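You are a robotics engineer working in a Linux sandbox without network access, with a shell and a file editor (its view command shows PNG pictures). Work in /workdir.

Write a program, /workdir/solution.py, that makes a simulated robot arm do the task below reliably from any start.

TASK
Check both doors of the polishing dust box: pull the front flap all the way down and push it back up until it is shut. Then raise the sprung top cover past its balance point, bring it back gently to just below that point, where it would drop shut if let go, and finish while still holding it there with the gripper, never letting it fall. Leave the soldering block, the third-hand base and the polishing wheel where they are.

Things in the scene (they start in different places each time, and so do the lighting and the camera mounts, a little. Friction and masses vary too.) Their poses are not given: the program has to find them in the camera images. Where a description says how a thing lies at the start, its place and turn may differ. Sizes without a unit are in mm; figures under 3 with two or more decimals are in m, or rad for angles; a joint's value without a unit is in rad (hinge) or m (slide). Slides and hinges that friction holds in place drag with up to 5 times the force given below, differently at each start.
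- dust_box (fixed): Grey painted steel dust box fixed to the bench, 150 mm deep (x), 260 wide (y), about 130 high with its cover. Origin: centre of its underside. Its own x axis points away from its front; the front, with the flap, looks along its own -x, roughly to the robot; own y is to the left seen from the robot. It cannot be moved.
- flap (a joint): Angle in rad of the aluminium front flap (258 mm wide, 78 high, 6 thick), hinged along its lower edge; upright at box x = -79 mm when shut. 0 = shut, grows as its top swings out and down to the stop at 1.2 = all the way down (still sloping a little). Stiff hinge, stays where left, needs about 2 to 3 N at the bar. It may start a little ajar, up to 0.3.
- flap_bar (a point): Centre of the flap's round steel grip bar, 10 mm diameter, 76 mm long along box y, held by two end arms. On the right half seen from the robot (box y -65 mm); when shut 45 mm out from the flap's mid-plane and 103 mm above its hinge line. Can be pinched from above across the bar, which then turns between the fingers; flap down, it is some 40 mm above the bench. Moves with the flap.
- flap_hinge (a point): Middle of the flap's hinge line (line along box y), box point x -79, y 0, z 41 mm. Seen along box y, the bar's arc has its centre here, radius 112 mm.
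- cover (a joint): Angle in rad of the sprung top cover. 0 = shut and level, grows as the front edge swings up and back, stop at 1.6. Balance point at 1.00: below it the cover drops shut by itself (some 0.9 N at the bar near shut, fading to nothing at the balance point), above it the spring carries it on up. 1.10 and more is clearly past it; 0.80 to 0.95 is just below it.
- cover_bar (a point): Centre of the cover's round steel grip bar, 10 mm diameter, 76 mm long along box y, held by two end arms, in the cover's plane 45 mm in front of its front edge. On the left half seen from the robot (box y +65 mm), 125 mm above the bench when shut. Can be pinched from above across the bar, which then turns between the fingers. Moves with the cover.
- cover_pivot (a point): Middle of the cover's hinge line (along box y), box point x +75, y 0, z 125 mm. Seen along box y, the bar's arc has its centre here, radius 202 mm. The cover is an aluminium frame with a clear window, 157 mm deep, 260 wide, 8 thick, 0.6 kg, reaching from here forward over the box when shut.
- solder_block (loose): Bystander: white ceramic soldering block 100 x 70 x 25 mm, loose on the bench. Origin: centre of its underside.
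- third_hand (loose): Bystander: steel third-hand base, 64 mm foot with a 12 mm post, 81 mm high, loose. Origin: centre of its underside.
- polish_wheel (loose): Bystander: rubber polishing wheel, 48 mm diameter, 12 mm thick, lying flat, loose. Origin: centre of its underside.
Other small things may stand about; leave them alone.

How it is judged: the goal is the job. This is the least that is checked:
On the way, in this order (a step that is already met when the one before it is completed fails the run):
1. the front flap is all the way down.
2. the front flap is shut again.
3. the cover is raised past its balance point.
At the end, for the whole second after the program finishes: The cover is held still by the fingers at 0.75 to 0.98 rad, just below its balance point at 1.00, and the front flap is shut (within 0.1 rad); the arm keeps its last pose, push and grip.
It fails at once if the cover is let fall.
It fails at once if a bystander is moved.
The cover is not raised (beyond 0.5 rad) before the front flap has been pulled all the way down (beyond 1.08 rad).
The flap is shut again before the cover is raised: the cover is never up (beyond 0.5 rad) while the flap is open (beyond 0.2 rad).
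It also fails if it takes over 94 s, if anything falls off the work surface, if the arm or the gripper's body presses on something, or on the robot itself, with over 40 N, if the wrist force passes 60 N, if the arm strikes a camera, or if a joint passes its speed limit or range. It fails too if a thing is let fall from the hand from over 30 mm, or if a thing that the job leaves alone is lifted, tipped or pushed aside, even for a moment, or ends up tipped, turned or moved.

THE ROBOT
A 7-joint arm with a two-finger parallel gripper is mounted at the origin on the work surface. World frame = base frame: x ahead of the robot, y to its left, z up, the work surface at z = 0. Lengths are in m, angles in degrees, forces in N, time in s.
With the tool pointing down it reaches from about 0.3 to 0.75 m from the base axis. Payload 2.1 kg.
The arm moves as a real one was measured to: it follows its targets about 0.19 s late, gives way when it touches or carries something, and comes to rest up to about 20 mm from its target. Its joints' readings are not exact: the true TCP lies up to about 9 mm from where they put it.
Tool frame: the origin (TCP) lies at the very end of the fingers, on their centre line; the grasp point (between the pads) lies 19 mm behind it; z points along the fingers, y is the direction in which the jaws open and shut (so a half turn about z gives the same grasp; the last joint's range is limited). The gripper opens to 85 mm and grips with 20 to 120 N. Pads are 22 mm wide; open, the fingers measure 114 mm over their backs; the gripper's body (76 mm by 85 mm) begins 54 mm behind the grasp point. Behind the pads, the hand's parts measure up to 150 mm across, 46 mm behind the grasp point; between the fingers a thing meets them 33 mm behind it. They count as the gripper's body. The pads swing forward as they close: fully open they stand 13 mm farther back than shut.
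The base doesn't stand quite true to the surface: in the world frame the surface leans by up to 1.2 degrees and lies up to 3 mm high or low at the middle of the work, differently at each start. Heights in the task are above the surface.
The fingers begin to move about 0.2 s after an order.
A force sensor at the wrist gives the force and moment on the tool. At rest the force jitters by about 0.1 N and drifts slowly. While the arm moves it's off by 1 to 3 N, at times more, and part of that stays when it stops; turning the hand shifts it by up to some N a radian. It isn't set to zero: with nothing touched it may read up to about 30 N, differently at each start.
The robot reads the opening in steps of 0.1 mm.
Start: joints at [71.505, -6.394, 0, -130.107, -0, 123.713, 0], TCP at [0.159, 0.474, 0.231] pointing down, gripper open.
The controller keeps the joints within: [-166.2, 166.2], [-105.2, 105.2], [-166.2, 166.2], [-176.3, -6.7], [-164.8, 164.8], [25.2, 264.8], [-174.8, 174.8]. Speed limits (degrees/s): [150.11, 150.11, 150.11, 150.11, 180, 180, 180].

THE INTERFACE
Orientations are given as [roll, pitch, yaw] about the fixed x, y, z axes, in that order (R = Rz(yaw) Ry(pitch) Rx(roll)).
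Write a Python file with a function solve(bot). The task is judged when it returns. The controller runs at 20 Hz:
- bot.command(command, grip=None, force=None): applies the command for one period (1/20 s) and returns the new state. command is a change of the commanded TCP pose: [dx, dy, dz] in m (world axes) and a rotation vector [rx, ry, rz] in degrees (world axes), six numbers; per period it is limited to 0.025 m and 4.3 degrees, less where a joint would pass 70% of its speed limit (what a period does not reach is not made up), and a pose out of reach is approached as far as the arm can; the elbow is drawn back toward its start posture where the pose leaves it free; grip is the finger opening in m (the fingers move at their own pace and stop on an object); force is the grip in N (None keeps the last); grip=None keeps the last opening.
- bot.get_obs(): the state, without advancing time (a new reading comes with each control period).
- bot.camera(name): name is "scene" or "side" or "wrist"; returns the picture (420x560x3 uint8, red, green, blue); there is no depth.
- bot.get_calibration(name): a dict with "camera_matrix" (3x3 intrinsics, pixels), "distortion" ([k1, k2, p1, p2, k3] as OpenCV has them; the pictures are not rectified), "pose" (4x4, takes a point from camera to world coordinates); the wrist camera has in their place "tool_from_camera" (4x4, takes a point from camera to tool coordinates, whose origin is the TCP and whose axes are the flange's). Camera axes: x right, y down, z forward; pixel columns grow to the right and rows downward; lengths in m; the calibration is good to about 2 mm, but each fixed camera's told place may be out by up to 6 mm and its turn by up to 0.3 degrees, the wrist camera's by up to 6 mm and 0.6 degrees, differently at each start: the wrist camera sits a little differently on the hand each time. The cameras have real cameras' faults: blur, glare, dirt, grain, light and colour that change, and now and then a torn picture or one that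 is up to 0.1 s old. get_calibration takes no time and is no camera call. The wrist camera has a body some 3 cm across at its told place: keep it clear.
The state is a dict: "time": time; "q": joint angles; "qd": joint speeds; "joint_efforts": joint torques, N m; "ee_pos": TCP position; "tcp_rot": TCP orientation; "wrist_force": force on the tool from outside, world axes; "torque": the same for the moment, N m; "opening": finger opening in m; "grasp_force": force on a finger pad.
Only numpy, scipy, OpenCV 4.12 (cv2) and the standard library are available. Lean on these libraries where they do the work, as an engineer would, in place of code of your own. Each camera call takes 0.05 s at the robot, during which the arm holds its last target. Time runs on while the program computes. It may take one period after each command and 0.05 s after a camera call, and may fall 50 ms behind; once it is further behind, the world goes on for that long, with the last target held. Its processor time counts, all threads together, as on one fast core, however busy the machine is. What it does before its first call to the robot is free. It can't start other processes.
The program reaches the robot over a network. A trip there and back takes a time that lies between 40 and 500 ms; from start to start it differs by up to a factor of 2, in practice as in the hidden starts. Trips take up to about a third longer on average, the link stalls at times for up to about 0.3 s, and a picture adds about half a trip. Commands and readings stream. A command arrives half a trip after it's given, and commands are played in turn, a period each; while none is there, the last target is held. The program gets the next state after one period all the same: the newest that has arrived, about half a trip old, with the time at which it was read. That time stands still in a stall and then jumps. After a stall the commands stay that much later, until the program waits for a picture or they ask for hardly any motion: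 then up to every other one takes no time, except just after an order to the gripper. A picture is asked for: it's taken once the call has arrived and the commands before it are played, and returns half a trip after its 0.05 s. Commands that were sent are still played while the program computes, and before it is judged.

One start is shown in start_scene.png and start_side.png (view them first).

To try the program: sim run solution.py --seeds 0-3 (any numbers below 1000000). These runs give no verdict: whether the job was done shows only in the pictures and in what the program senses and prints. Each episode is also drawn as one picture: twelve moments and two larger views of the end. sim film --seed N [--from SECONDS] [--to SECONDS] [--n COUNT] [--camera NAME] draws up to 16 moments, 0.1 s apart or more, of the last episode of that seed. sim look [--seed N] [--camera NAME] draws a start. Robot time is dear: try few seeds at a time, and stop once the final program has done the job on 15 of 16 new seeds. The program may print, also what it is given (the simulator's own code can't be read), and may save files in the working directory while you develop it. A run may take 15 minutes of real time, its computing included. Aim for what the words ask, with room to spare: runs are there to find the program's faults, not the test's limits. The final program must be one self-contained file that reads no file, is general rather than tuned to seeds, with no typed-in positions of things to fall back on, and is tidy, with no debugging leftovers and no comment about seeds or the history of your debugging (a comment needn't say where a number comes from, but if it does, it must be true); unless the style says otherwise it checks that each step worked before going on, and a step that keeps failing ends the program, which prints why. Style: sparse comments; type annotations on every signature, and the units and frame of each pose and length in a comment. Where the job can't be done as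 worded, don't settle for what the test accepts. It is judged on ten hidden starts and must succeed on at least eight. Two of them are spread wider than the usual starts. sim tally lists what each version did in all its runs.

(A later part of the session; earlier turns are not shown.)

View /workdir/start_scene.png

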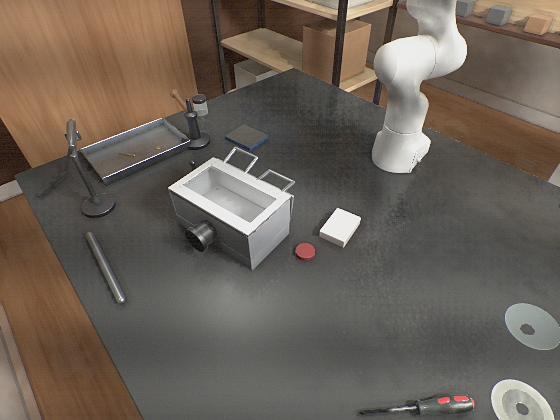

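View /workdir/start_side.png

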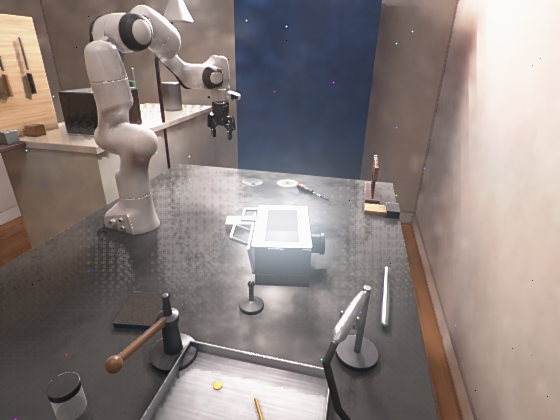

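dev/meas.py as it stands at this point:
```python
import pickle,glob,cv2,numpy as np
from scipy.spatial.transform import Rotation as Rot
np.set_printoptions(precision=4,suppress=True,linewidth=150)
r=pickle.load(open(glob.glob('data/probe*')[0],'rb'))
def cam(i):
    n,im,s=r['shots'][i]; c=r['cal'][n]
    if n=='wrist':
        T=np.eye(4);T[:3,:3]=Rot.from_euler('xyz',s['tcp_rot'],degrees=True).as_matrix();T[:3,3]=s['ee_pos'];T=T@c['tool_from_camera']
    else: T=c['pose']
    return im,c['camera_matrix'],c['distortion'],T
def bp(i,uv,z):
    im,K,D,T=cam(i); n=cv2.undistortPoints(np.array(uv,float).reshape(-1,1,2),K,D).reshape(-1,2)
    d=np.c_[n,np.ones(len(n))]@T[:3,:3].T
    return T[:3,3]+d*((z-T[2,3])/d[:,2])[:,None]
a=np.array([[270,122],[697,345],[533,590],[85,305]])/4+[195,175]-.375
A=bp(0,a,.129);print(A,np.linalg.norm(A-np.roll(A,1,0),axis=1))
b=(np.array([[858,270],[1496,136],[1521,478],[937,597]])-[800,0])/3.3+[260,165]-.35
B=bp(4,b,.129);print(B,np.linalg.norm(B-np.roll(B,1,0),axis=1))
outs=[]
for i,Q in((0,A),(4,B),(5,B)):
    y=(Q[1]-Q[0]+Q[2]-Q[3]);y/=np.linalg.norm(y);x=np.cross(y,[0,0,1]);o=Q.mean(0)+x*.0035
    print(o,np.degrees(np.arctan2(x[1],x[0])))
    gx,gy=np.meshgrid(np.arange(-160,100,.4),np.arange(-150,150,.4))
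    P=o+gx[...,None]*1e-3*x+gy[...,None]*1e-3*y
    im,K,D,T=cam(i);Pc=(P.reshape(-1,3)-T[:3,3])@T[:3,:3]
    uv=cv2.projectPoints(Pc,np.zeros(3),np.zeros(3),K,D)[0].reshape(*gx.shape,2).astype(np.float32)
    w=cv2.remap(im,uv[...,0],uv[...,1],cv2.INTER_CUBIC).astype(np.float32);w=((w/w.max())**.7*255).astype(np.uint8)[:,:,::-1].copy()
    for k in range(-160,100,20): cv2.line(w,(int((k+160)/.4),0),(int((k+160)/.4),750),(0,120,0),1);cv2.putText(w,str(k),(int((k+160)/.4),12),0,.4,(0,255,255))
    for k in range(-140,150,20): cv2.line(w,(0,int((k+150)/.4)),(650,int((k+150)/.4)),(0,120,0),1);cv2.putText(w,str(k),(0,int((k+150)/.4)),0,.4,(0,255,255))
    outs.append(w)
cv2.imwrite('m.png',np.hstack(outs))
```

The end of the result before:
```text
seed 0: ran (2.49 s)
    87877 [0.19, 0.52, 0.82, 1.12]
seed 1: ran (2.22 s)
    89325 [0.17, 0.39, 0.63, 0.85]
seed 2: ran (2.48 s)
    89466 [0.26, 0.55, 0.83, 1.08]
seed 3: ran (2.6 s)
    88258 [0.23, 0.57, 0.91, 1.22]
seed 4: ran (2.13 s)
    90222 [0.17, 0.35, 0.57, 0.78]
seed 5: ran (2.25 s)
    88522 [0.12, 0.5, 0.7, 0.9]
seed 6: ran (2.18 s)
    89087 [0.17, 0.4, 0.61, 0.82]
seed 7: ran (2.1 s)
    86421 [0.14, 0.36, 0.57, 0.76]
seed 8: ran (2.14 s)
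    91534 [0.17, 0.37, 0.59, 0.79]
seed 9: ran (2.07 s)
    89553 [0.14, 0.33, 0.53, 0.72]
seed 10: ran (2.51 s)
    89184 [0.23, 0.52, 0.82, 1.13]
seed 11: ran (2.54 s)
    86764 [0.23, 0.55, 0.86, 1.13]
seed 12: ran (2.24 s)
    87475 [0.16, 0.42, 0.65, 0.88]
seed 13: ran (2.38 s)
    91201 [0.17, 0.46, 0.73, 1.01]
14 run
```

```bash
cd /workdir; cat > dev/coarse.py <<'EOF'
import pickle,glob,cv2,numpy as np,time
from scipy.spatial.transform import Rotation as Rot
np.set_printoptions(precision=3,suppress=True,linewidth=150)
cv2.setNumThreads(1)
def rect(x0,x1,y): return [((x0,-y),(x1,-y)),((x0,y),(x1,y)),((x0,-y),(x0,y)),((x1,-y),(x1,y))]
SEG=np.array(rect(-.082,.075,.13)+rect(-.052,.045,.11)+[((-.127,.027),(-.127,.103)),((-.127,.027),(-.082,.027)),((-.127,.103),(-.082,.103))])
def search(im,K,D,T,centre,half,yaws,cell=.004):
    g=np.log(im.astype(np.float32).mean(2)+10)
    g=cv2.GaussianBlur(g,(0,0),.8)
    xs=np.arange(-half,half,cell); gx,gy=np.meshgrid(xs+centre[0],xs+centre[1])
    P=(np.stack([gx,gy,np.full_like(gx,.129)],-1).reshape(-1,3)-T[:3,3])@T[:3,:3]
    n=P[:,:2]/np.maximum(P[:,2:],.05); r2=np.minimum((n**2).sum(1,keepdims=True),1.2)
    uv=(n*(1+D[0]*r2+D[1]*r2**2+D[4]*r2**3)*[K[0,0],K[1,1]]+K[:2,2]).reshape(*gx.shape,2).astype(np.float32)
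    top=cv2.remap(g,uv,None,cv2.INTER_LINEAR,borderMode=cv2.BORDER_REPLICATE)
    a=cv2.Sobel(top,-1,1,0)/8;b=cv2.Sobel(top,-1,0,1)/8
    m=a*a+b*b; c=np.median(m)*9+1e-5
    f=cv2.GaussianBlur(np.dstack([a*a-b*b,2*a*b])/(m+c)[...,None],(0,0),.7)
    h=int(.17/cell); best=np.full(top.shape,-1.,np.float32); arg=np.zeros(top.shape)
    for y in yaws:
        R=np.array([[np.cos(y),-np.sin(y)],[np.sin(y),np.cos(y)]])
        t=np.zeros((2*h+1,2*h+1,2),np.float32)
        for p,q in SEG@R.T:
            an=2*np.arctan2(*(q-p)[::-1])
            cv2.line(t,tuple(np.round((p/cell+h)*16).astype(int)),tuple(np.round((q/cell+h)*16).astype(int)),(-np.cos(an),-np.sin(an)),1,8,4)
        s=cv2.matchTemplate(cv2.copyMakeBorder(f,h,h,h,h,0),t,cv2.TM_CCORR)/(t**2).sum()
        arg[s>best]=y;best=np.maximum(best,s)
    out=[]
    for k in range(3):
        i,j=np.unravel_index(best.argmax(),best.shape);out.append((gx[i,j],gy[i,j],np.degrees(arg[i,j]),best[i,j]));cv2.circle(best,(int(j),int(i)),12,-1,-1)
    return np.array(out)
tiles=[]
for fn in sorted(glob.glob('data/still*')):
    r=pickle.load(open(fn,'rb'))
    for n,im in (('scene',np.median([s[1] for s in r['shots'][:3]],0)),('side',r['shots'][3][1])):
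        c=r['cal'][n];t=time.time()
        o=search(im,c['camera_matrix'],c['distortion'],c['pose'],(.55,0),.55,np.radians(np.arange(-75,76,3)))
        print(fn[11:16],n,o[0],o[1:,3],'r',round(np.hypot(*o[0,:2]),3),'bearing',round(np.degrees(np.arctan2(o[0,1],o[0,0]))),round(time.time()-t,2))
        if n=='side':tiles.append(cv2.resize(im[:,:,::-1],None,fx=.7,fy=.7))
tiles+=[tiles[0]*0]*2
cv2.imwrite('m.png',np.vstack([np.hstack(tiles[i:i+4]) for i in range(0,16,4)]))
EOF
python3 dev/coarse.py
```

View /workdir/m.png

```text
86421 scene [  0.656  -0.03  -42.      0.749] [0.363 0.312] r 0.657 bearing -3 0.58
86421 side [  0.664  -0.022 -39.      0.395] [0.312 0.283] r 0.664 bearing -2 0.66
86764 scene [  0.628   0.114 -18.      0.761] [0.431 0.358] r 0.638 bearing 10 0.7
86764 side [  0.628   0.114 -18.      0.42 ] [0.313 0.251] r 0.638 bearing 10 0.67
87475 scene [ 0.556  0.182 15.     0.79 ] [0.342 0.312] r 0.585 bearing 18 0.69
87475 side [ 0.548  0.182 15.     0.514] [0.274 0.265] r 0.577 bearing 18 0.64
87877 scene [  0.6    -0.19  -45.      0.556] [0.232 0.229] r 0.629 bearing -18 0.61
87877 side [  0.608  -0.186 -45.      0.571] [0.324 0.298] r 0.636 bearing -17 0.67
88258 scene [ 0.568 -0.174 12.     0.513] [0.304 0.285] r 0.594 bearing -17 0.69
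88258 side [ 0.568 -0.186 12.     0.538] [0.268 0.245] r 0.598 bearing -18 0.69
88522 scene [0.596 0.042 3.    0.549] [0.283 0.225] r 0.597 bearing 4 0.63
88522 side [0.592 0.046 3.    0.455] [0.228 0.223] r 0.594 bearing 4 0.69
89087 scene [  0.628  -0.026 -18.      0.737] [0.417 0.291] r 0.629 bearing -2 0.61
89087 side [  0.624  -0.018 -18.      0.667] [0.309 0.269] r 0.624 bearing -2 0.6
89184 scene [0.632 0.05  0.    0.719] [0.363 0.291] r 0.634 bearing 5 0.73
89184 side [0.628 0.054 0.    0.517] [0.284 0.27 ] r 0.63 bearing 5 0.62
89325 scene [ 0.596  0.174 12.     0.781] [0.353 0.339] r 0.621 bearing 16 0.61
89325 side [ 0.592  0.162 12.     0.606] [0.338 0.264] r 0.614 bearing 15 0.62
89466 scene [  0.628   0.002 -18.      0.522] [0.329 0.257] r 0.628 bearing 0 0.63
89466 side [  0.628  -0.014 -18.      0.429] [0.257 0.24 ] r 0.628 bearing -1 0.69
89553 scene [  0.584  -0.19  -18.      0.584] [0.325 0.319] r 0.614 bearing -18 0.64
89553 side [  0.584  -0.198 -18.      0.666] [0.282 0.28 ] r 0.617 bearing -19 0.6
90222 scene [  0.624  -0.07  -18.      0.566] [0.324 0.302] r 0.628 bearing -6 0.67
90222 side [  0.624  -0.066 -18.      0.318] [0.219 0.204] r 0.627 bearing -6 0.63
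91201 scene [0.664 0.038 0.    0.764] [0.392 0.298] r 0.665 bearing 3 0.65
91201 side [0.668 0.034 0.    0.692] [0.343 0.334] r 0.669 bearing 3 0.65
91534 scene [  0.608   0.038 -18.      0.504] [0.276 0.272] r 0.609 bearing 4 0.65
91534 side [  0.604   0.03  -18.      0.527] [0.303 0.289] r 0.605 bearing 3 0.69
```

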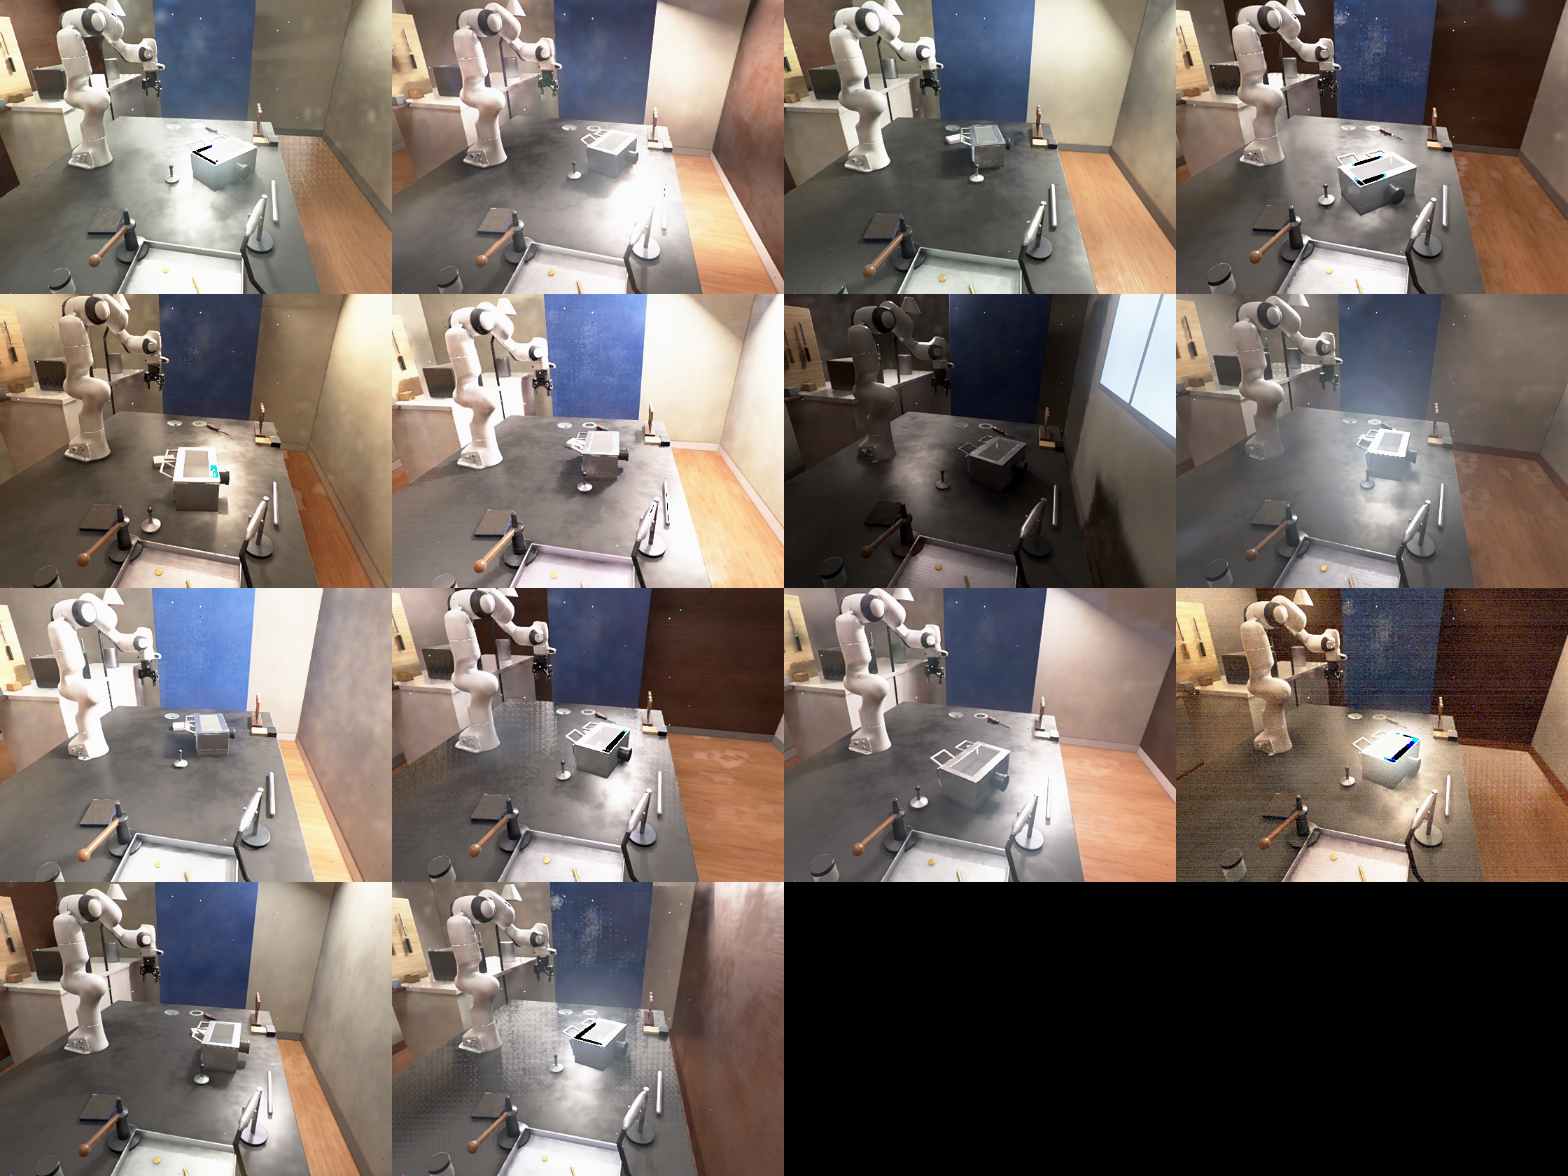

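```bash
cd /workdir; cat > dev/kin.py <<'EOF'
import numpy as np
from scipy.spatial.transform import Rotation as Rot, Slerp
np.set_printoptions(precision=0,suppress=True,linewidth=170)
A=[0,0,0,.0825,-.0825,0,.088];Dd=[.333,0,.316,0,.384,0,0];AL=np.radians([0,-90,90,90,-90,90,90])
def fk(q,L):
    T=np.eye(4);Z=[];O=[]
    for a,d,al,t in zip(A,Dd,AL,q):
        ca,sa,c,s=np.cos(al),np.sin(al),np.cos(t),np.sin(t)
        T=T@np.array([[c,-s,0,a],[s*ca,c*ca,-sa,-sa*d],[s*sa,c*sa,ca,ca*d],[0,0,0,1]]);Z.append(T[:3,2]);O.append(T[:3,3])
    p=T[:3,3]+T[:3,2]*L;Z=np.array(Z);O=np.array(O)
    return p,T[:3,:3],np.vstack([np.cross(Z,p-O).T,Z.T])
q0=np.radians([71.505,-6.394,0,-130.107,0,123.713,0])
L=fk(q0,0)[0][2]-.231
def track(q,p1,R1,n=30):
    p0,R0,_=fk(q,L);S=Slerp([0,1],Rot.from_matrix([R0,R1]));sm=9
    for u in np.r_[np.linspace(0,1,n),1,1,1,1]:
        p,R,J=fk(q,L);e=np.r_[p0+(p1-p0)*u-p,(S(u)*Rot.from_matrix(R).inv()).as_rotvec()]
        Ji=J.T@np.linalg.inv(J@J.T+1e-4*np.eye(6));q=q+Ji@e+(np.eye(7)-np.linalg.pinv(J)@J)@(q0-q)*.05
        sm=min(sm,np.linalg.svd(J)[1][-1])
    return q,np.linalg.norm(fk(q,L)[0]-p1),sm
if __name__=='__main__':
  print(L*1000)
  for r,rel in ((.55,0),(.55,45),(.55,-45),(.62,30),(.62,-30),(.7,0),(.7,45),(.7,-45)):
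    B=Rot.from_euler('z',rel,degrees=True);o=np.array([r,0,0]);q=q0.copy();print('r',r,'yaw',rel)
    def ori(yaw,tilt): return (B*Rot.from_euler('y',-tilt,degrees=True)*Rot.from_euler('xz',[180,yaw],degrees=True)).as_matrix()
    def go(n,p,yaw,tilt):
        global q
        R=ori(yaw,tilt);q,e,sm=track(q,o+B.apply(p)+R[:,2]*.017,R);print('  %-8s'%n,np.degrees(q),'err %.0f smin %.3f'%(e*1e3,sm))
    go('s0',[-.1,0,.33],0,15);go('s90',[-.13,.03,.37],90,15)
    go('flap',[-.124,-.065,.144],90,0);go('mid',[-.174,-.065,.1],90,10);go('down',[-.191,-.065,.036],90,20);go('flap',[-.124,-.065,.144],90,0)
    go('cover',[-.127,.065,.125],90,0);go('up',[.002,.065,.313],90,0)
EOF
python3 dev/kin.py
```

```text
280.7150379000518
r 0.55 yaw 0
  s0       [  28.  -33.  -25. -144.  -18.  128.   14.] err 0 smin 0.203
  s90      [  46.  -45.  -33. -142.  -30.  115.  -62.] err 0 smin 0.203
  flap     [  51.  -15.  -62. -149.  -21.  139.  -83.] err 0 smin 0.091
  mid      [  35.  -18.  -55. -165.  -36.  161.  -76.] err 0 smin 0.089
  down     [ 110.  -11. -120. -174.   15.  200. -118.] err 0 smin 0.005
  flap     [  42.  -12.  -52. -149.  -15.  140.  -88.] err 0 smin 0.008
  cover    [  49.   -7.  -41. -150.   -8.  145.  -75.] err 0 smin 0.105
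  up       [  44.   -0.  -37. -113.   -0.  113.  -83.] err 0 smin 0.118
r 0.55 yaw 45
  s0       [  42.  -30.  -49. -133.  -13.  122.  -44.] err 0 smin 0.158
  s90      [  54.  -53.  -53. -133.  -33.  107. -117.] err 0 smin 0.158
  flap     [  87.  -40.  -98. -128.  -49.  122. -116.] err 0 smin 0.128
  mid      [  74.  -50.  -99. -136.  -59.  132. -120.] err 0 smin 0.145
  down     [  72.  -59. -110. -137.  -68.  143. -124.] err 0 smin 0.168
  flap     [  86.  -45.  -96. -127.  -54.  119. -114.] err 0 smin 0.159
  cover    [  71.  -35.  -81. -149.  -48.  131. -106.] err 0 smin 0.115
  up       [  78.  -22.  -65. -122.  -22.  110. -113.] err 0 smin 0.112
r 0.55 yaw -45
  s0       [  28.  -19.  -13. -133.  -20.  120.   70.] err 0 smin 0.210
  s90      [  44.  -19.  -22. -125.  -23.  112.  -14.] err 0 smin 0.197
  flap     [  42.  -12.  -37. -151.  -12.  141.  -31.] err 0 smin 0.138
  mid      [  37.  -10.  -26. -161.  -31.  154.   -6.] err 0 smin 0.139
  down     [  41.    4.  -27. -159.  -67.  164.   34.] err 0 smin 0.096
  flap     [  41.  -12.  -37. -151.  -11.  141.  -31.] err 0 smin 0.097
  cover    [  42.   10.  -27. -132.    7.  140.  -35.] err 0 smin 0.138
  up       [  33.    9.  -31. -103.    5.  111.  -44.] err 0 smin 0.151
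r 0.62 yaw 30
  s0       [  41.  -18.  -47. -128.   -6.  127.  -32.] err 0 smin 0.140
  s90      [  55.  -38.  -53. -129.  -26.  116. -105.] err 0 smin 0.140
  flap     [  97.  -40. -104. -121.  -47.  122. -101.] err 0 smin 0.089
  mid      [  81.  -48. -101. -134.  -61.  134.  -99.] err 0 smin 0.150
  down     [  79.  -55. -113. -138.  -76.  150.  -97.] err 0 smin 0.155
  flap     [  95.  -47. -100. -120.  -54.  117.  -97.] err 0 smin 0.156
  cover    [  92.  -39.  -93. -137.  -51.  127.  -85.] err 0 smin 0.135
  up       [ 114.  -38.  -91. -103.  -39.  100.  -89.] err 0 smin 0.123
r 0.62 yaw -30
  s0       [  31.  -13.  -21. -127.  -18.  126.   49.] err 0 smin 0.194
  s90      [  45.  -16.  -28. -123.  -21.  118.  -34.] err 0 smin 0.183
  flap     [  41.   -0.  -40. -140.   -0.  140.  -59.] err 0 smin 0.126
  mid      [  38.   -3.  -35. -155.  -22.  159.  -37.] err 0 smin 0.113
  down     [  47.   12.  -47. -154.  -74.  178.   17.] err 0 smin 0.053
  flap     [  35.   -0.  -34. -140.   -0.  140.  -59.] err 0 smin 0.053
  cover    [  35.   14.  -23. -125.    8.  138.  -53.] err 0 smin 0.146
  up       [ 24.  20. -23. -88.   8. 106. -60.] err 0 smin 0.134
r 0.7 yaw 0
  s0       [  36.   -4.  -35. -119.   -3.  130.    2.] err 0 smin 0.151
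  s90      [  46.  -13.  -40. -120.  -12.  124.  -79.] err 0 smin 0.150
  flap     [  23.   17.  -31. -120.   12.  134. -105.] err 0 smin 0.129
  mid      [  16.   10.  -22. -140.   13.  159. -107.] err 0 smin 0.137
  down     [ -20.   18.   11. -149.    2.  187. -101.] err 0 smin 0.085
  flap     [   4.   15.  -11. -120.    4.  134.  -99.] err 0 smin 0.100
  cover    [  22.   17.  -16. -121.    7.  137.  -88.] err 0 smin 0.192
  up       [ 16.  29. -15. -72.   7. 101. -88.] err 0 smin 0.105
r 0.7 yaw 45
  s0       [  35.   10.  -49. -104.   23.  117.  -67.] err 0 smin 0.106
  s90      [  30.   -2.  -41. -109.   12.  116. -151.] err 0 smin 0.121
  flap     [   4.   30.  -17.  -97.   11.  126. -153.] err 0 smin 0.135
  mid      [ -14.   27.   -4. -110.   17.  140. -165.] err 0 smin 0.155
  down     [ -31.   32.   12. -115.   26.  152. -179.] err 0 smin 0.179
  flap     [  -8.   29.   -4.  -97.    2.  126. -148.] err 0 smin 0.158
  cover    [   7.   15.  -11. -123.    4.  138. -142.] err 0 smin 0.158
  up       [  17.   19.  -15.  -88.    5.  106. -134.] err 0 smin 0.137
r 0.7 yaw -45
  s0       [  37.    7.  -27. -105.  -10.  120.   59.] err 0 smin 0.157
  s90      [ 39.   8. -26. -98. -10. 113. -28.] err 0 smin 0.148
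  flap     [  30.   14.  -26. -122.    9.  135.  -47.] err 0 smin 0.148
  mid      [  38.   12.  -27. -135.   -6.  152.  -29.] err 0 smin 0.161
  down     [  49.   23.  -35. -140.  -22.  167.   -7.] err 0 smin 0.139
  flap     [  27.   14.  -23. -122.    8.  135.  -46.] err 0 smin 0.139
  cover    [ 26.  31. -16. -98.  11. 128. -40.] err 0 smin 0.157
  up       [ 11.  43. -14. -50.   9.  92. -45.] err 0 smin 0.056
```

```bash
cd /workdir; cat > solution.py <<'EOF'
"""Check both doors of the polishing dust box and finish holding the cover just below balance.

Units are m, rad, N and s. Poses are 4x4 matrices; a_from_b takes points from frame b to frame a.
Box frame: origin at the centre of its underside, x away from its front, y left, z up.
"""
from dataclasses import dataclass
from typing import Any

import cv2
import numpy as np
from scipy.ndimage import map_coordinates
from scipy.optimize import least_squares
from scipy.spatial.transform import Rotation

Array = np.ndarray
cv2.setNumThreads(1)

PERIOD = 0.05  # s
ATTEMPTS = 3
OPEN = 0.085  # m, finger opening
GRIP_FORCE = 50.0  # N
PINCH = np.array([0.0, 0.0, -0.018])  # m, tool frame: where a bar is held
HOVER = 0.075  # m, back from a grasp along the fingers
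BAR_RADIUS, BAR_HALF_LENGTH = 0.005, 0.038  # m
COVER_TOP = 0.129  # m, box z of the shut cover's upper face

FLAP_DOWN, FLAP_AJAR = 1.2, 0.3  # rad
COVER_RAISED, COVER_HELD = 1.22, 0.875  # rad


class StepFailed(Exception):
    """A step did not work and trying again did not help."""


def make_pose(position: Array, rotation: Rotation) -> Array:
    """Pose from a position (m) and a rotation, both in the parent frame."""
    pose = np.eye(4)
    pose[:3, :3], pose[:3, 3] = rotation.as_matrix(), position
    return pose


def vector_pose(vector: Array) -> Array:
    """Pose from a position (m) followed by a rotation vector (rad)."""
    return make_pose(vector[:3], Rotation.from_rotvec(vector[3:]))


def transform(pose: Array, points: Array) -> Array:
    """Points (m) of the pose's own frame, in its parent frame."""
    return points @ pose[:3, :3].T + pose[:3, 3]


def ease(fraction: float) -> float:
    return fraction * fraction * (3 - 2 * fraction)


@dataclass(frozen=True)
class Door:
    """A door hinged along box y; its angle is 0 when shut."""

    name: str
    hinge: Array  # m, box frame: the point of the hinge line level with the bar's centre
    lever: Array  # m, box frame: from there to the bar's centre when shut
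    axis: Array  # box frame: the door opens about this direction
    lean: float  # rad, the hand leans back from the box by this much to hold the bar
    gap: float  # m, finger opening that clears both the bar and the door's edge

    def bar(self, angle: float) -> Array:
        """Centre of the bar (m, box frame)."""
        return self.hinge + Rotation.from_rotvec(self.axis * angle).apply(self.lever)

    def tangent(self, angle: float) -> Array:
        """Direction (box frame) in which the bar moves as the door opens."""
        return np.cross(self.axis, self.bar(angle) - self.hinge) / np.linalg.norm(self.lever)

    def angle_of(self, point: Array) -> float:
        """Angle (rad) at which the bar is nearest to a point (m, box frame)."""
        spoke = point - self.hinge
        return float(np.arctan2(np.cross(self.lever, spoke) @ self.axis, self.lever @ spoke))


FLAP = Door("flap", np.array([-0.079, -0.065, 0.041]), np.array([-0.045, 0.0, 0.103]),
            np.array([0.0, -1.0, 0.0]), np.radians(15), 0.046)
COVER = Door("cover", np.array([0.075, 0.065, 0.125]), np.array([-0.202, 0.0, 0.0]),
             np.array([0.0, 1.0, 0.0]), np.radians(10), 0.036)


# ---------------------------------------------------------------- vision

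def rectangle(front: float, back: float, half_width: float) -> Array:
    """Sides (m, box frame) of a rectangle on the shut cover's upper face."""
    corners = np.array([[front, -half_width, COVER_TOP], [back, -half_width, COVER_TOP],
                        [back, half_width, COVER_TOP], [front, half_width, COVER_TOP]])
    return np.stack([corners, np.roll(corners, 1, axis=0)], axis=1)


def cover_handle() -> Array:
    """Centre lines (m, box frame) of the shut cover's bar and of its two arms."""
    right, left = COVER.bar(0.0) + np.outer([-1, 1], [0.0, BAR_HALF_LENGTH, 0.0])
    arm = np.array([0.045, 0.0, 0.0])
    return np.array([[right, left], [right, right + arm], [left, left + arm]])


def sample_lines(lines: Array, spacing: float) -> tuple[Array, Array]:
    """Points (m) spaced along the lines, short of their ends, and the direction at each."""
    points, directions = [], []
    for start, end in lines:
        length = np.linalg.norm(end - start)
        steps = np.arange(spacing, length - spacing / 2, spacing)
        directions.append(np.tile((end - start) / length, (len(steps), 1)))
        points.append(start + steps[:, None] * directions[-1])
    return np.vstack(points), np.vstack(directions)


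FRAME_LINES = np.vstack([rectangle(-0.082, 0.075, 0.130), rectangle(-0.052, 0.045, 0.110)])
OUTLINE = np.vstack([FRAME_LINES, cover_handle()])
EDGE_POINTS, EDGE_DIRECTIONS = sample_lines(FRAME_LINES, 0.005)


class View:
    """A picture with its camera's calibration; `tool` is world_from_tool for the wrist camera."""

    def __init__(self, frames: list[Array], calibration: dict[str, Array], tool: Array | None) -> None:
        grey = np.median([frame.mean(axis=2) for frame in frames], axis=0).astype(np.float32)
        self.image = cv2.GaussianBlur(np.log(grey + 10), (0, 0), 1.0)
        self.matrix = np.asarray(calibration["camera_matrix"])
        self.distortion = np.asarray(calibration["distortion"])
        self.mount = None if tool is None else np.asarray(calibration["tool_from_camera"])
        self.pose = np.asarray(calibration["pose"]) if tool is None else tool @ self.mount

    def project(self, points: Array) -> Array:
        """Pixels of points (m, camera frame)."""
        rays = np.clip(points / np.maximum(points[:, 2:], 0.02), -1.0, 1.0)
        pixels, _ = cv2.projectPoints(rays, np.zeros(3), np.zeros(3), self.matrix, self.distortion)
        return pixels.reshape(-1, 2)

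    def sees(self, points: Array, pixels: Array) -> Array:
        """Which points (m, camera frame) are in the picture and not behind the open fingers."""
        seen = np.all((pixels > 6) & (pixels < np.array(self.image.shape[::-1]) - 7), axis=1)
        if self.mount is not None:
            rays, eye = points @ self.mount[:3, :3].T, self.mount[:3, 3]
            x, y, _ = (eye + rays * (-0.013 - eye[2]) / rays[:, 2:]).T  # m, tool frame, at the tips
            seen &= (x < -0.020) | ((np.abs(y) < 0.032) & (x < 0.020))
        return seen

    def sample(self, pixels: Array) -> Array:
        return map_coordinates(self.image, [pixels[..., 1], pixels[..., 0]], order=1, mode="nearest")


def edge_field(view: View, camera_from_grid: Array, half: int, cell: float) -> Array:
    """Edge directions (doubled angle, length under 1) on the grid frame's xy plane; cell in m."""
    x, y = np.meshgrid(*[np.arange(-half, half + 1) * cell] * 2)
    points = transform(camera_from_grid, np.column_stack([x.ravel(), y.ravel(), np.zeros(x.size)]))
    pixels = view.project(points)
    seen = view.sees(points, pixels).reshape(x.shape)
    gy, gx = np.gradient(view.sample(pixels).reshape(x.shape))
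    energy = gx * gx + gy * gy
    floor = 9 * np.median(energy[seen]) + 1e-6 if seen.any() else 1.0
    field = np.dstack([gy * gy - gx * gx, -2 * gx * gy]) * (seen / (energy + floor))[..., None]
    return cv2.GaussianBlur(field.astype(np.float32), (0, 0), 0.7)


def outline_template(yaw: float, half: int, cell: float) -> Array:
    """The cover's outline turned by yaw (rad), coded like edge_field; cell in m."""
    template = np.zeros((2 * half + 1, 2 * half + 1, 2), np.float32)
    for line in transform(vector_pose(np.array([0, 0, 0, 0, 0, yaw])), OUTLINE)[..., :2]:
        doubled = 2 * np.arctan2(*(line[1] - line[0])[::-1])
        start, end = np.round((line / cell + half) * 16).astype(int).tolist()
        cv2.line(template, start, end, (np.cos(doubled), np.sin(doubled)), shift=4)
    return template / np.sum(template ** 2)


def match_outline(views: list[View], cameras: list[Array], around: Array, reach: float,
                  yaws: Array, cell: float) -> tuple[Array, float]:
    """Best world_from_box within `reach` (m) and `yaws` (rad) of the pose `around`, and its score.

    `cameras` are world_from_camera. Several views vote together, with slack for their calibration.
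    """
    shift, half = int(reach / cell), int(0.175 / cell)
    grid = around @ vector_pose(np.array([0, 0, COVER_TOP, 0, 0, 0]))
    fields = [edge_field(view, np.linalg.inv(camera) @ grid, shift + half, cell)
              for view, camera in zip(views, cameras)]
    slack = np.ones((1, 1) if len(views) == 1 else (5, 5), np.uint8)
    scores = []
    for yaw in yaws:
        template = outline_template(yaw, half, cell)
        scores.append(np.mean([cv2.dilate(cv2.matchTemplate(field, template, cv2.TM_CCORR), slack)
                               for field in fields], axis=0))
    turn, row, column = np.unravel_index(np.argmax(scores), np.shape(scores))
    offset = np.array([(column - shift) * cell, (row - shift) * cell, 0, 0, 0, yaws[turn]])
    return around @ vector_pose(offset), float(np.max(scores))


class BoxTracker:
    """Estimates the box's pose and the wrist camera's mounting error from wrist views.

    The state is the box's world pose, then the camera's error in its own frame, each as a
    position (m) and a rotation vector (rad).
    """

    START_SPREAD = np.array([0.02, 0.02, 0.006, 0.012, 0.012, 0.06] + [0.003] * 3 + [0.005] * 3)
    # The error of the joint readings changes from place to place, as if the box drifted.
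    DRIFT = np.array([0.0015] * 3 + [0.003] * 3 + [0.0] * 6)
    EDGE_SPREAD = 2.0  # pixels; large because errors are shared along an edge

    def __init__(self, box: Array) -> None:
        self.state = np.r_[box[:3, 3], Rotation.from_matrix(box[:3, :3]).as_rotvec(), np.zeros(6)]
        self.covariance = np.diag(self.START_SPREAD ** 2)

    @property
    def box(self) -> Array:
        """world_from_box."""
        return vector_pose(self.state[:6])

    @staticmethod
    def camera_from_box(view: View, state: Array) -> Array:
        return np.linalg.solve(view.pose @ vector_pose(state[6:]), vector_pose(state[:6]))

    def find_edges(self, view: View, state: Array, span: float) -> tuple[Array, Array, Array, int]:
        """Model points (m, box frame) with an edge within `span` pixels, the edges' pixels and
        normals, and how many model points are in view."""
        pose = self.camera_from_box(view, state)
        points = transform(pose, EDGE_POINTS)
        pixels = view.project(points)
        seen = view.sees(points, pixels)
        along = view.project(transform(pose, EDGE_POINTS + 0.002 * EDGE_DIRECTIONS))[seen] - pixels[seen]
        along /= np.linalg.norm(along, axis=1, keepdims=True)
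        normals, pixels = along[:, ::-1] * [1, -1], pixels[seen]
        offsets = np.arange(-span - 0.5, span + 0.6, 0.25)
        across = pixels[:, None] + offsets[:, None] * normals[:, None]
        slope = np.abs(sum(view.sample(across + k * along[:, None] + normals[:, None])
                           - view.sample(across + k * along[:, None] - normals[:, None])
                           for k in (-2, 0, 2)))
        peak = slope.argmax(axis=1)
        found = (np.abs(offsets[peak]) <= span) & (slope.max(axis=1) > 0.06)
        edges = pixels + offsets[peak, None] * normals
        return EDGE_POINTS[seen][found], edges[found], normals[found], int(seen.sum())

    def update(self, view: View, reach: float) -> bool:
        """Takes in a wrist view if the cover is found within `reach` (m) of where it should be."""
        whiten = np.linalg.inv(np.linalg.cholesky(self.covariance + np.diag(self.DRIFT ** 2)))
        turn = min(0.1, 5 * np.sqrt(self.covariance[5, 5]) + 0.02)
        box, _ = match_outline([view], [view.pose @ vector_pose(self.state[6:])], self.box, reach,
                               np.linspace(-turn, turn, 11), 0.002)
        state = np.r_[box[:3, 3], Rotation.from_matrix(box[:3, :3]).as_rotvec(), self.state[6:]]

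        def misfit(trial: Array) -> Array:
            pixels = view.project(transform(self.camera_from_box(view, trial), points))
            return np.sum((pixels - edges) * normals, axis=1)

        def residuals(trial: Array) -> Array:
            return np.r_[weights * misfit(trial) / self.EDGE_SPREAD, whiten @ (trial - self.state)]

        for span in (6.0, 4.0, 3.0, 2.0):
            points, edges, normals, in_view = self.find_edges(view, state, span)
            if len(points) < 30:
                return False
            weights = 1 / np.hypot(1, misfit(state) / (span / 2))
            fit = least_squares(residuals, state, method="lm", x_scale=self.START_SPREAD, ftol=1e-3)
            state = fit.x
        support = np.sum(np.abs(misfit(state)) < 1.2) / in_view
        surprise = np.linalg.norm(whiten @ (state - self.state))
        print(f"wrist view: {support:.0%} of the edges fit, {surprise:.1f} sigma from expected")
        if support < 0.45 or surprise > 8:
            return False
        self.state, self.covariance = state, np.linalg.inv(fit.jac.T @ fit.jac)
        return True

    def flap_evidence(self, view: View, angles: Array) -> Array:
        """How much a view looks as if the flap's bar were at each angle (rad)."""
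        pose = self.camera_from_box(view, self.state)
        eye = np.linalg.inv(pose)[:3, 3]
        across = np.linspace(-1.6, 1.6, 17) * BAR_RADIUS
        # Strips along the bar, then in line with it beyond its ends, where long edges carry on.
        along = np.r_[np.linspace(-0.028, 0.028, 12), np.linspace(0.05, 0.06, 3), -np.linspace(0.05, 0.06, 3)]
        evidence = np.zeros(len(angles))
        for index, angle in enumerate(angles):
            centre = FLAP.bar(angle)
            side = np.cross(FLAP.axis, centre - eye)
            side /= np.linalg.norm(side)
            patch = centre + along[:, None, None] * FLAP.axis + across[:, None] * side
            points = transform(pose, patch.reshape(-1, 3))
            pixels = view.project(points)
            if view.sees(points, pixels).mean() < 0.7:
                continue
            strips = view.sample(pixels).reshape(len(along), -1)
            profile = np.median(strips[:12], axis=0)
            ridge = profile[5:12].mean() - (profile[:2].mean() + profile[-2:].mean()) / 2
            beyond = np.median(strips[12:], axis=0)
            evidence[index] = ridge - max(0.0, beyond[5:12].mean() - (beyond[:2].mean() + beyond[-2:].mean()) / 2)
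        return evidence


# ---------------------------------------------------------------- motion

class Arm:
    """Streams tool poses (world_from_tool) and trims away the arm's resting error."""

    def __init__(self, bot: Any) -> None:
        self.bot = bot
        self.state = bot.get_obs()
        self.goal = self.pose
        self.sent = self.pose
        self.trim = np.zeros(6)  # m and rad, world axes: added to the goal
        self.force_zero = np.array(self.state["wrist_force"])

    @property
    def pose(self) -> Array:
        """Measured world_from_tool."""
        return make_pose(self.state["ee_pos"], Rotation.from_euler("xyz", self.state["tcp_rot"], degrees=True))

    @property
    def force(self) -> Array:
        """Outside force on the tool (N, world axes)."""
        return self.state["wrist_force"] - self.force_zero

    @staticmethod
    def difference(end: Array, start: Array) -> Array:
        """Shift (m) and rotation vector (rad), in world axes, from one pose to another."""
        return np.r_[end[:3, 3] - start[:3, 3], Rotation.from_matrix(end[:3, :3] @ start[:3, :3].T).as_rotvec()]

    @staticmethod
    def shifted(pose: Array, change: Array) -> Array:
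        """The pose after a shift (m) and a rotation vector (rad) in world axes."""
        return make_pose(pose[:3, 3] + change[:3], Rotation.from_rotvec(change[3:]) * Rotation.from_matrix(pose[:3, :3]))

    def step(self, goal: Array, grip: float | None = None) -> None:
        """One period toward a goal (world_from_tool); grip is a finger opening (m)."""
        target = self.shifted(goal, self.trim)
        change = self.difference(target, self.sent)
        self.state = self.bot.command(np.r_[change[:3], np.degrees(change[3:])], grip=grip,
                                      force=None if grip is None else GRIP_FORCE)
        self.goal, self.sent = goal, target

    def wait(self, seconds: float, grip: float | None = None) -> None:
        for count in range(round(seconds / PERIOD)):
            self.step(self.goal, grip if count == 0 else None)

    def zero_force(self) -> None:
        readings = []
        for _ in range(4):
            self.step(self.goal)
            readings.append(self.state["wrist_force"])
        self.force_zero = np.mean(readings, axis=0)

    def move(self, goal: Array, speed: float = 0.2, grip: float | None = None, limit: float = 25.0) -> bool:
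        """Straight move to world_from_tool at a mean speed (m/s); False if `limit` (N) stopped it."""
        start, change = self.goal, self.difference(goal, self.goal)
        seconds = max(0.6, np.linalg.norm(change[:3]) / speed, np.linalg.norm(change[3:]) / 0.75)
        steps = int(np.ceil(seconds / PERIOD))
        for count in range(1, steps + 1):
            self.step(self.shifted(start, change * ease(count / steps)), grip if count == 1 else None)
            if np.linalg.norm(self.force) > limit:
                return False
        return True

    def travel(self, goal: Array, speed: float = 0.2, grip: float | None = None) -> None:
        """Move through free space to world_from_tool at a mean speed (m/s)."""
        if not self.move(goal, speed, grip):
            raise StepFailed("the hand met something on its way")

    def come_to_rest(self) -> None:
        self.wait(0.4)
        for _ in range(40):
            if np.abs(self.state["qd"][1::2]).max() < 0.6:
                break
            self.step(self.goal)

    def settle(self, tolerance: float, limit: float = 8.0) -> bool:
        """Trims until the tool is within `tolerance` (m) of its goal, unless it meets `limit` (N)."""
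        self.wait(0.45)
        for _ in range(60):
            error = self.difference(self.goal, self.pose)
            if np.linalg.norm(self.force) > limit:
                return False
            if np.linalg.norm(error[:3]) < tolerance and np.linalg.norm(error[3:]) < 0.03:
                return True
            self.trim = np.clip(self.trim + 1.3 * PERIOD * error, -0.03, 0.03)
            self.step(self.goal)
        return bool(np.linalg.norm(error[:3]) < 3 * tolerance)

    def look(self, camera: str, count: int = 3) -> View:
        frames = [self.bot.camera(camera) for _ in range(count)]
        self.state = self.bot.get_obs()
        return View(frames, self.bot.get_calibration(camera), self.pose if camera == "wrist" else None)


# ---------------------------------------------------------------- the job

def find_box(arm: Arm) -> Array:
    """Rough world_from_box from the two fixed cameras."""
    workspace = vector_pose(np.array([0.55, 0, 0, 0, 0, 0]))
    for _ in range(ATTEMPTS):
        views = [arm.look("scene", 2), arm.look("side", 1)]
        box, score = match_outline(views, [view.pose for view in views], workspace, 0.42,
                                   np.radians(np.arange(-78, 79, 3)), 0.005)
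        print(f"box at {box[:2, 3].round(3)} m, score {score:.2f}")
        if score > 0.3:
            return box
    raise StepFailed("the fixed cameras do not show the dust box")


class Job:
    FLAP_ANGLES = np.arange(-0.1, FLAP_AJAR + 0.15, 0.01)  # rad, tried against the pictures

    def __init__(self, arm: Arm, box: Array) -> None:
        self.arm = arm
        self.tracker = BoxTracker(box)
        # Of the two ways to hold a bar, take the one that keeps the last joint mid-range.
        self.roll = np.pi / 2 if np.cross(box[:3, 3], box[:3, 0])[2] < 0.1 else -np.pi / 2
        self.angle = 0.0  # rad, commanded angle of the door in hand
        self.give = np.zeros(3)  # m, box frame: how far the path has yielded to the door

    def hand_pose(self, point: Array, roll: float, lean: float) -> Array:
        """world_from_tool with the pinch at a point (m, box frame), turned by roll and lean (rad)."""
        rotation = Rotation.from_euler("xzy", [np.pi, roll, -lean])
        return self.tracker.box @ make_pose(point - rotation.apply(PINCH), rotation)

    def grasp_pose(self, door: Door, angle: float, back: float = 0.0) -> Array:
        """world_from_tool for the bar at a door angle (rad), drawn `back` (m) along the fingers."""
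        pose = self.hand_pose(door.bar(angle), self.roll, door.lean)
        return pose @ vector_pose(np.array([0, 0, -back, 0, 0, 0]))

    def observe(self, pose: Array, reach: float) -> View:
        """Looks from world_from_tool and refines the box's pose by at most `reach` (m)."""
        for attempt in range(ATTEMPTS):
            self.arm.travel(self.arm.shifted(pose, np.array([0, 0, 0.03 * attempt, 0, 0, 0])), grip=OPEN)
            self.arm.come_to_rest()
            view = self.arm.look("wrist")
            if self.tracker.update(view, reach):
                return view
        raise StepFailed("the wrist camera does not show the cover where it should be")

    def survey(self) -> list[View]:
        """Two views a quarter turn apart, which tell the camera's offset from the box's."""
        front = self.hand_pose(np.array([-0.085, 0.0, 0.34]), 0.0, np.radians(15))
        self.arm.travel(self.arm.shifted(self.arm.goal, np.array([0.03, -0.02, 0.08, 0, 0, 0])))
        views = [self.observe(front, 0.04)]
        side = self.hand_pose(np.array([-0.11, 0.025 * np.sign(self.roll), 0.38]), self.roll, np.radians(15))
        return views + [self.observe(side, 0.025)]

    def flap_angle(self, views: list[View]) -> float:
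        """Angle (rad) of the nearly shut flap."""
        evidence = sum(self.tracker.flap_evidence(view, self.FLAP_ANGLES) for view in views)
        angle = float(self.FLAP_ANGLES[np.argmax(evidence)])
        print(f"flap seen at {angle:.2f} rad, evidence {evidence.max():.2f}")
        return angle

    def door_angle(self, door: Door) -> float:
        """Angle (rad) of the door in hand, from the joint readings."""
        return door.angle_of(transform(np.linalg.solve(self.tracker.box, self.arm.pose), PINCH))

    def door_force(self) -> Array:
        """Force on the tool (N, box axes)."""
        return self.arm.force @ self.tracker.box[:3, :3]

    def holding(self) -> bool:
        return abs(self.arm.state["opening"] - 2 * BAR_RADIUS) < 0.004 and self.arm.state["grasp_force"] > 5

    def take_bar(self, door: Door, angle: float) -> bool:
        """Pinches the bar of a door at an angle (rad), or backs off and returns False."""
        arm = self.arm
        arm.travel(self.grasp_pose(door, angle, 0.035), 0.06, grip=door.gap)
        arm.settle(0.002)
        arm.zero_force()
        if arm.move(self.grasp_pose(door, angle), 0.035, limit=7.0) and arm.settle(0.002):
            arm.zero_force()
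            arm.wait(1.2, grip=0.0)
            print(f"{door.name}: fingers at {arm.state['opening'] * 1000:.1f} mm")
            if self.holding():
                self.angle, self.give = angle, np.zeros(3)
                return True
        self.let_go(door)
        return False

    def let_go(self, door: Door) -> None:
        self.arm.wait(0.9, grip=door.gap)
        self.arm.move(self.arm.goal @ vector_pose(np.array([0, 0, -HOVER, 0, 0, 0])), 0.07, limit=40.0)

    def follow(self, door: Door, angle: float) -> float:
        """One period along the bar's arc to an angle (rad), yielding across the arc.

        Returns the force (N) with which the hand pushes the door open.
        """
        force, tangent = self.door_force(), door.tangent(self.door_angle(door))
        if not self.holding():
            raise StepFailed(f"the {door.name}'s bar slipped from the fingers")
        if np.linalg.norm(force) > 45:
            raise StepFailed(f"the {door.name} is jammed")
        sideways = force - (force @ tangent) * tangent
        excess = max(0.0, 1 - 2.0 / max(np.linalg.norm(sideways), 1e-6))
        self.give = np.clip(self.give + 0.001 * PERIOD * excess * sideways, -0.02, 0.02)
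        self.angle = angle
        self.arm.step(self.hand_pose(door.bar(angle) + self.give, self.roll, door.lean))
        return float(-force @ tangent)

    def swing(self, door: Door, angle: float, rate: float) -> list[float]:
        """Swings the door to an angle (rad) at a mean rate (rad/s); returns the pushes (N)."""
        start = self.angle
        steps = int(np.ceil(max(0.5, abs(angle - start) / rate) / PERIOD))
        return [self.follow(door, start + (angle - start) * ease(count / steps)) for count in range(1, steps + 1)]

    def run_flap_to_stop(self, stop: float) -> None:
        """Swings the flap until it presses on the stop at an angle (rad), then eases off."""
        sense = np.sign(stop - self.angle)
        pushes = self.swing(FLAP, stop - 0.05 * sense, 0.28)
        drag = max(0.0, sense * float(np.median(pushes[len(pushes) // 2:])))
        angles, blocked = [], False
        while not blocked and sense * (self.angle - stop) < 0.6:
            push = sense * self.follow(FLAP, self.angle + sense * 0.12 * PERIOD)
            angles.append(sense * self.door_angle(FLAP))
            stalled = len(angles) > 10 and angles[-1] - angles[-10] < 0.02
            blocked = push > 32 or (stalled and push > drag + 5)
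        reached = self.door_angle(FLAP)
        print(f"flap stopped at {reached:.2f} rad under {push:.1f} N (drag {drag:.1f} N)")
        if not blocked or abs(reached - stop) > 0.12:
            raise StepFailed(f"the flap did not meet its stop at {stop} rad")
        while push > 5 and sense * (self.angle - reached) > 0:
            push = sense * self.follow(FLAP, self.angle - sense * 0.12 * PERIOD)

    def check_flap(self, views: list[View]) -> None:
        for _ in range(ATTEMPTS):
            angle = max(0.0, self.flap_angle(views))
            views = views[-2:] + [self.observe(self.grasp_pose(FLAP, angle, HOVER), 0.012)]
            if self.take_bar(FLAP, max(0.0, self.flap_angle(views))):
                break
        else:
            raise StepFailed("the flap's bar could not be gripped")
        self.run_flap_to_stop(FLAP_DOWN)
        self.run_flap_to_stop(0.0)
        self.let_go(FLAP)
        self.flap_angle([self.observe(self.grasp_pose(FLAP, 0.0, HOVER + 0.03), 0.012)])

    def bring_cover_to(self, angle: float, rate: float) -> None:
        """Swings the cover to an angle (rad) at a mean rate (rad/s) and makes sure it is there."""
        self.swing(COVER, angle, rate)
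        for _ in range(ATTEMPTS + 2):
            self.arm.come_to_rest()
            error = angle - self.door_angle(COVER)
            if abs(error) < 0.02:
                break
            self.swing(COVER, self.angle + float(np.clip(0.8 * error, -0.1, 0.1)), 0.1)
        print(f"cover at {self.door_angle(COVER):.2f} rad")
        if abs(angle - self.door_angle(COVER)) > 0.06 or not self.holding():
            raise StepFailed(f"the cover did not come to {angle} rad")

    def check_cover(self) -> None:
        for _ in range(ATTEMPTS):
            self.observe(self.grasp_pose(COVER, 0.0, HOVER + 0.02), 0.012)
            if self.take_bar(COVER, 0.0):
                break
        else:
            raise StepFailed("the cover's bar could not be gripped")
        self.bring_cover_to(COVER_RAISED, 0.22)
        self.bring_cover_to(COVER_HELD, 0.12)
        self.arm.wait(1.0)


def solve(bot: Any) -> None:
    arm = Arm(bot)
    try:
        job = Job(arm, find_box(arm))
        job.check_flap(job.survey())
        job.check_cover()
        print("done: holding the cover just below its balance point")
    except StepFailed as failure:
        print(f"stopped: {failure}")
EOF
cat > dev/tail.py <<'EOF'

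import pickle as _pk, traceback as _tb
_solve=solve
class _Rec:
    def __init__(s,bot): s.b=bot; s.log=[]; s.shots=[]; s.ev=[]; s.job=None
    def command(s,c,grip=None,force=None):
        st=s.b.command(c,grip=grip,force=force)
        j=s.job
        s.log.append((np.array(c),grip,st,None if j is None else (j.angle,j.give.copy(),j.arm.force_zero.copy(),j.arm.goal.copy(),j.arm.trim.copy(),j.tracker.state.copy()))); return st
    def get_obs(s): return s.b.get_obs()
    def get_calibration(s,n): return s.b.get_calibration(n)
    def camera(s,n):
        im=s.b.camera(n); s.shots.append((n,im,s.b.get_obs())); return im
def solve(bot):
    import builtins
    r=_Rec(bot); g=globals()
    def p(*a):
        t=bot.get_obs()['time']; r.ev.append((t,' '.join(map(str,a)))); builtins.print(f'{t:5.1f}',*a)
    g['print']=p
    oi=Job.__init__
    def ni(self,*a): oi(self,*a); r.job=self
    Job.__init__=ni
    try: _solve(r)
    except Exception: builtins.print(_tb.format_exc())
    for n in ('scene','side','wrist'): r.camera(n)
    cal={n:bot.get_calibration(n) for n in ('scene','side','wrist')}
    key=int(cal["scene"]["pose"][0][3]*1e5); builtins.print('key',key)
    _pk.dump(dict(cal=cal,shots=r.shots,log=r.log,ev=r.ev),open(f'data/run_{key}.pkl','wb'))
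EOF
cat > dev/go.sh <<'EOF'
cd /workdir; cat solution.py dev/tail.py > dev/logged.py; sim run dev/logged.py --seeds $1
EOF
cat > dev/t0.py <<'EOF'
import sys,pickle,glob,time; sys.path.insert(0,'.')
from solution import *
np.set_printoptions(precision=4,suppress=True,linewidth=150)
def tool(s): return make_pose(s['ee_pos'],Rotation.from_euler('xyz',s['tcp_rot'],degrees=True))
for fn in sorted(glob.glob('data/still*')):
    r=pickle.load(open(fn,'rb'));S=r['shots'];t=time.time()
    v=[View([S[0][1],S[1][1]],r['cal']['scene'],None),View([S[3][1]],r['cal']['side'],None)]
    b,sc=match_outline(v,[x.pose for x in v],vector_pose(np.array([.55,0,0,0,0,0])),.42,np.radians(np.arange(-78,79,3)),.005)
    print(fn,b[:2,3],np.degrees(np.arctan2(b[1,0],b[0,0])),sc,time.time()-t)
    if '89325' in fn: B=b
r=pickle.load(open(glob.glob('data/probe*')[0],'rb'));S=r['shots']
tr=BoxTracker(B)
for i in (4,5):
    v=View([S[i][1]],r['cal']['wrist'],tool(S[i][2]));t=time.time()
    print(tr.update(v,.04),tr.state,time.time()-t);t=time.time()
    e=tr.flap_evidence(v,Job.FLAP_ANGLES);print(Job.FLAP_ANGLES[e.argmax()],e.round(2),time.time()-t)
EOF
python3 dev/t0.py
```

```text
data/still_86421.pkl [ 0.65  -0.035] -39.0 0.5337518453598022 0.6179094314575195
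data/still_86764.pkl [0.62  0.105] -18.0 0.5379437208175659 0.7347509860992432
data/still_87475.pkl [0.545 0.17 ] 15.000000000000002 0.6016844511032104 0.6817276477813721
data/still_87877.pkl [ 0.595 -0.195] -45.00000000000001 0.5163970589637756 0.7035276889801025
data/still_88258.pkl [ 0.56 -0.18] 12.0 0.48147714138031006 0.5680897235870361
data/still_88522.pkl [0.585 0.04 ] 3.0000000000000004 0.44515693187713623 0.5706601142883301
data/still_89087.pkl [ 0.62  -0.025] -18.0 0.6511693000793457 0.5582878589630127
data/still_89184.pkl [0.62  0.045] 0.0 0.6025757789611816 0.5512611865997314
data/still_89325.pkl [0.585 0.165] 12.0 0.6670088768005371 0.5811846256256104
data/still_89466.pkl [ 0.62 -0.01] -15.000000000000002 0.4438352584838867 0.558082103729248
data/still_89553.pkl [ 0.575 -0.2  ] -21.0 0.5780851244926453 0.5455713272094727
data/still_90222.pkl [ 0.615 -0.08 ] -18.0 0.40303221344947815 0.5169844627380371
data/still_91201.pkl [0.655 0.03 ] 0.0 0.6986180543899536 0.5375690460205078
data/still_91534.pkl [0.6  0.03] -18.0 0.47250208258628845 0.5609970092773438
wrist view: 96% of the edges fit, 0.8 sigma from expected
True [ 0.5958  0.1573 -0.0017 -0.0005 -0.0018  0.2265  0.0002 -0.0001 -0.0004  0.0004  0.0005  0.    ] 0.08888840675354004
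0.06999999999999992 [ 0.04  0.03  0.02  0.01 -0.04 -0.14 -0.31 -0.5  -0.65 -0.69 -0.58 -0.35 -0.02  0.32  0.62  0.86  1.01  1.05  0.94  0.7   0.36  0.02 -0.24 -0.4
 -0.46 -0.45 -0.4  -0.33 -0.26 -0.2  -0.14 -0.09 -0.04 -0.02  0.    0.01  0.02  0.02  0.01  0.01  0.   -0.   -0.   -0.   -0.   -0.01 -0.01 -0.01
 -0.01 -0.   -0.   -0.01 -0.01 -0.01 -0.01] 0.015984058380126953
wrist view: 95% of the edges fit, 1.8 sigma from expected
True [ 0.5917  0.1613  0.0001 -0.0046 -0.0061  0.2255  0.002  -0.003  -0.0009  0.0033  0.0048  0.0011] 0.08735990524291992
0.06999999999999992 [-0.02 -0.01 -0.    0.01 -0.01 -0.12 -0.33 -0.57 -0.72 -0.71 -0.56 -0.32 -0.04  0.27  0.58  0.83  1.01  1.09  1.02  0.78  0.43  0.08 -0.18 -0.34
 -0.4  -0.41 -0.4  -0.37 -0.31 -0.25 -0.17 -0.1  -0.04 -0.    0.01  0.   -0.01 -0.01 -0.01 -0.01 -0.02 -0.01 -0.    0.    0.    0.01  0.   -0.
 -0.01 -0.02 -0.02 -0.02 -0.02 -0.01 -0.  ] 0.019042491912841797
```

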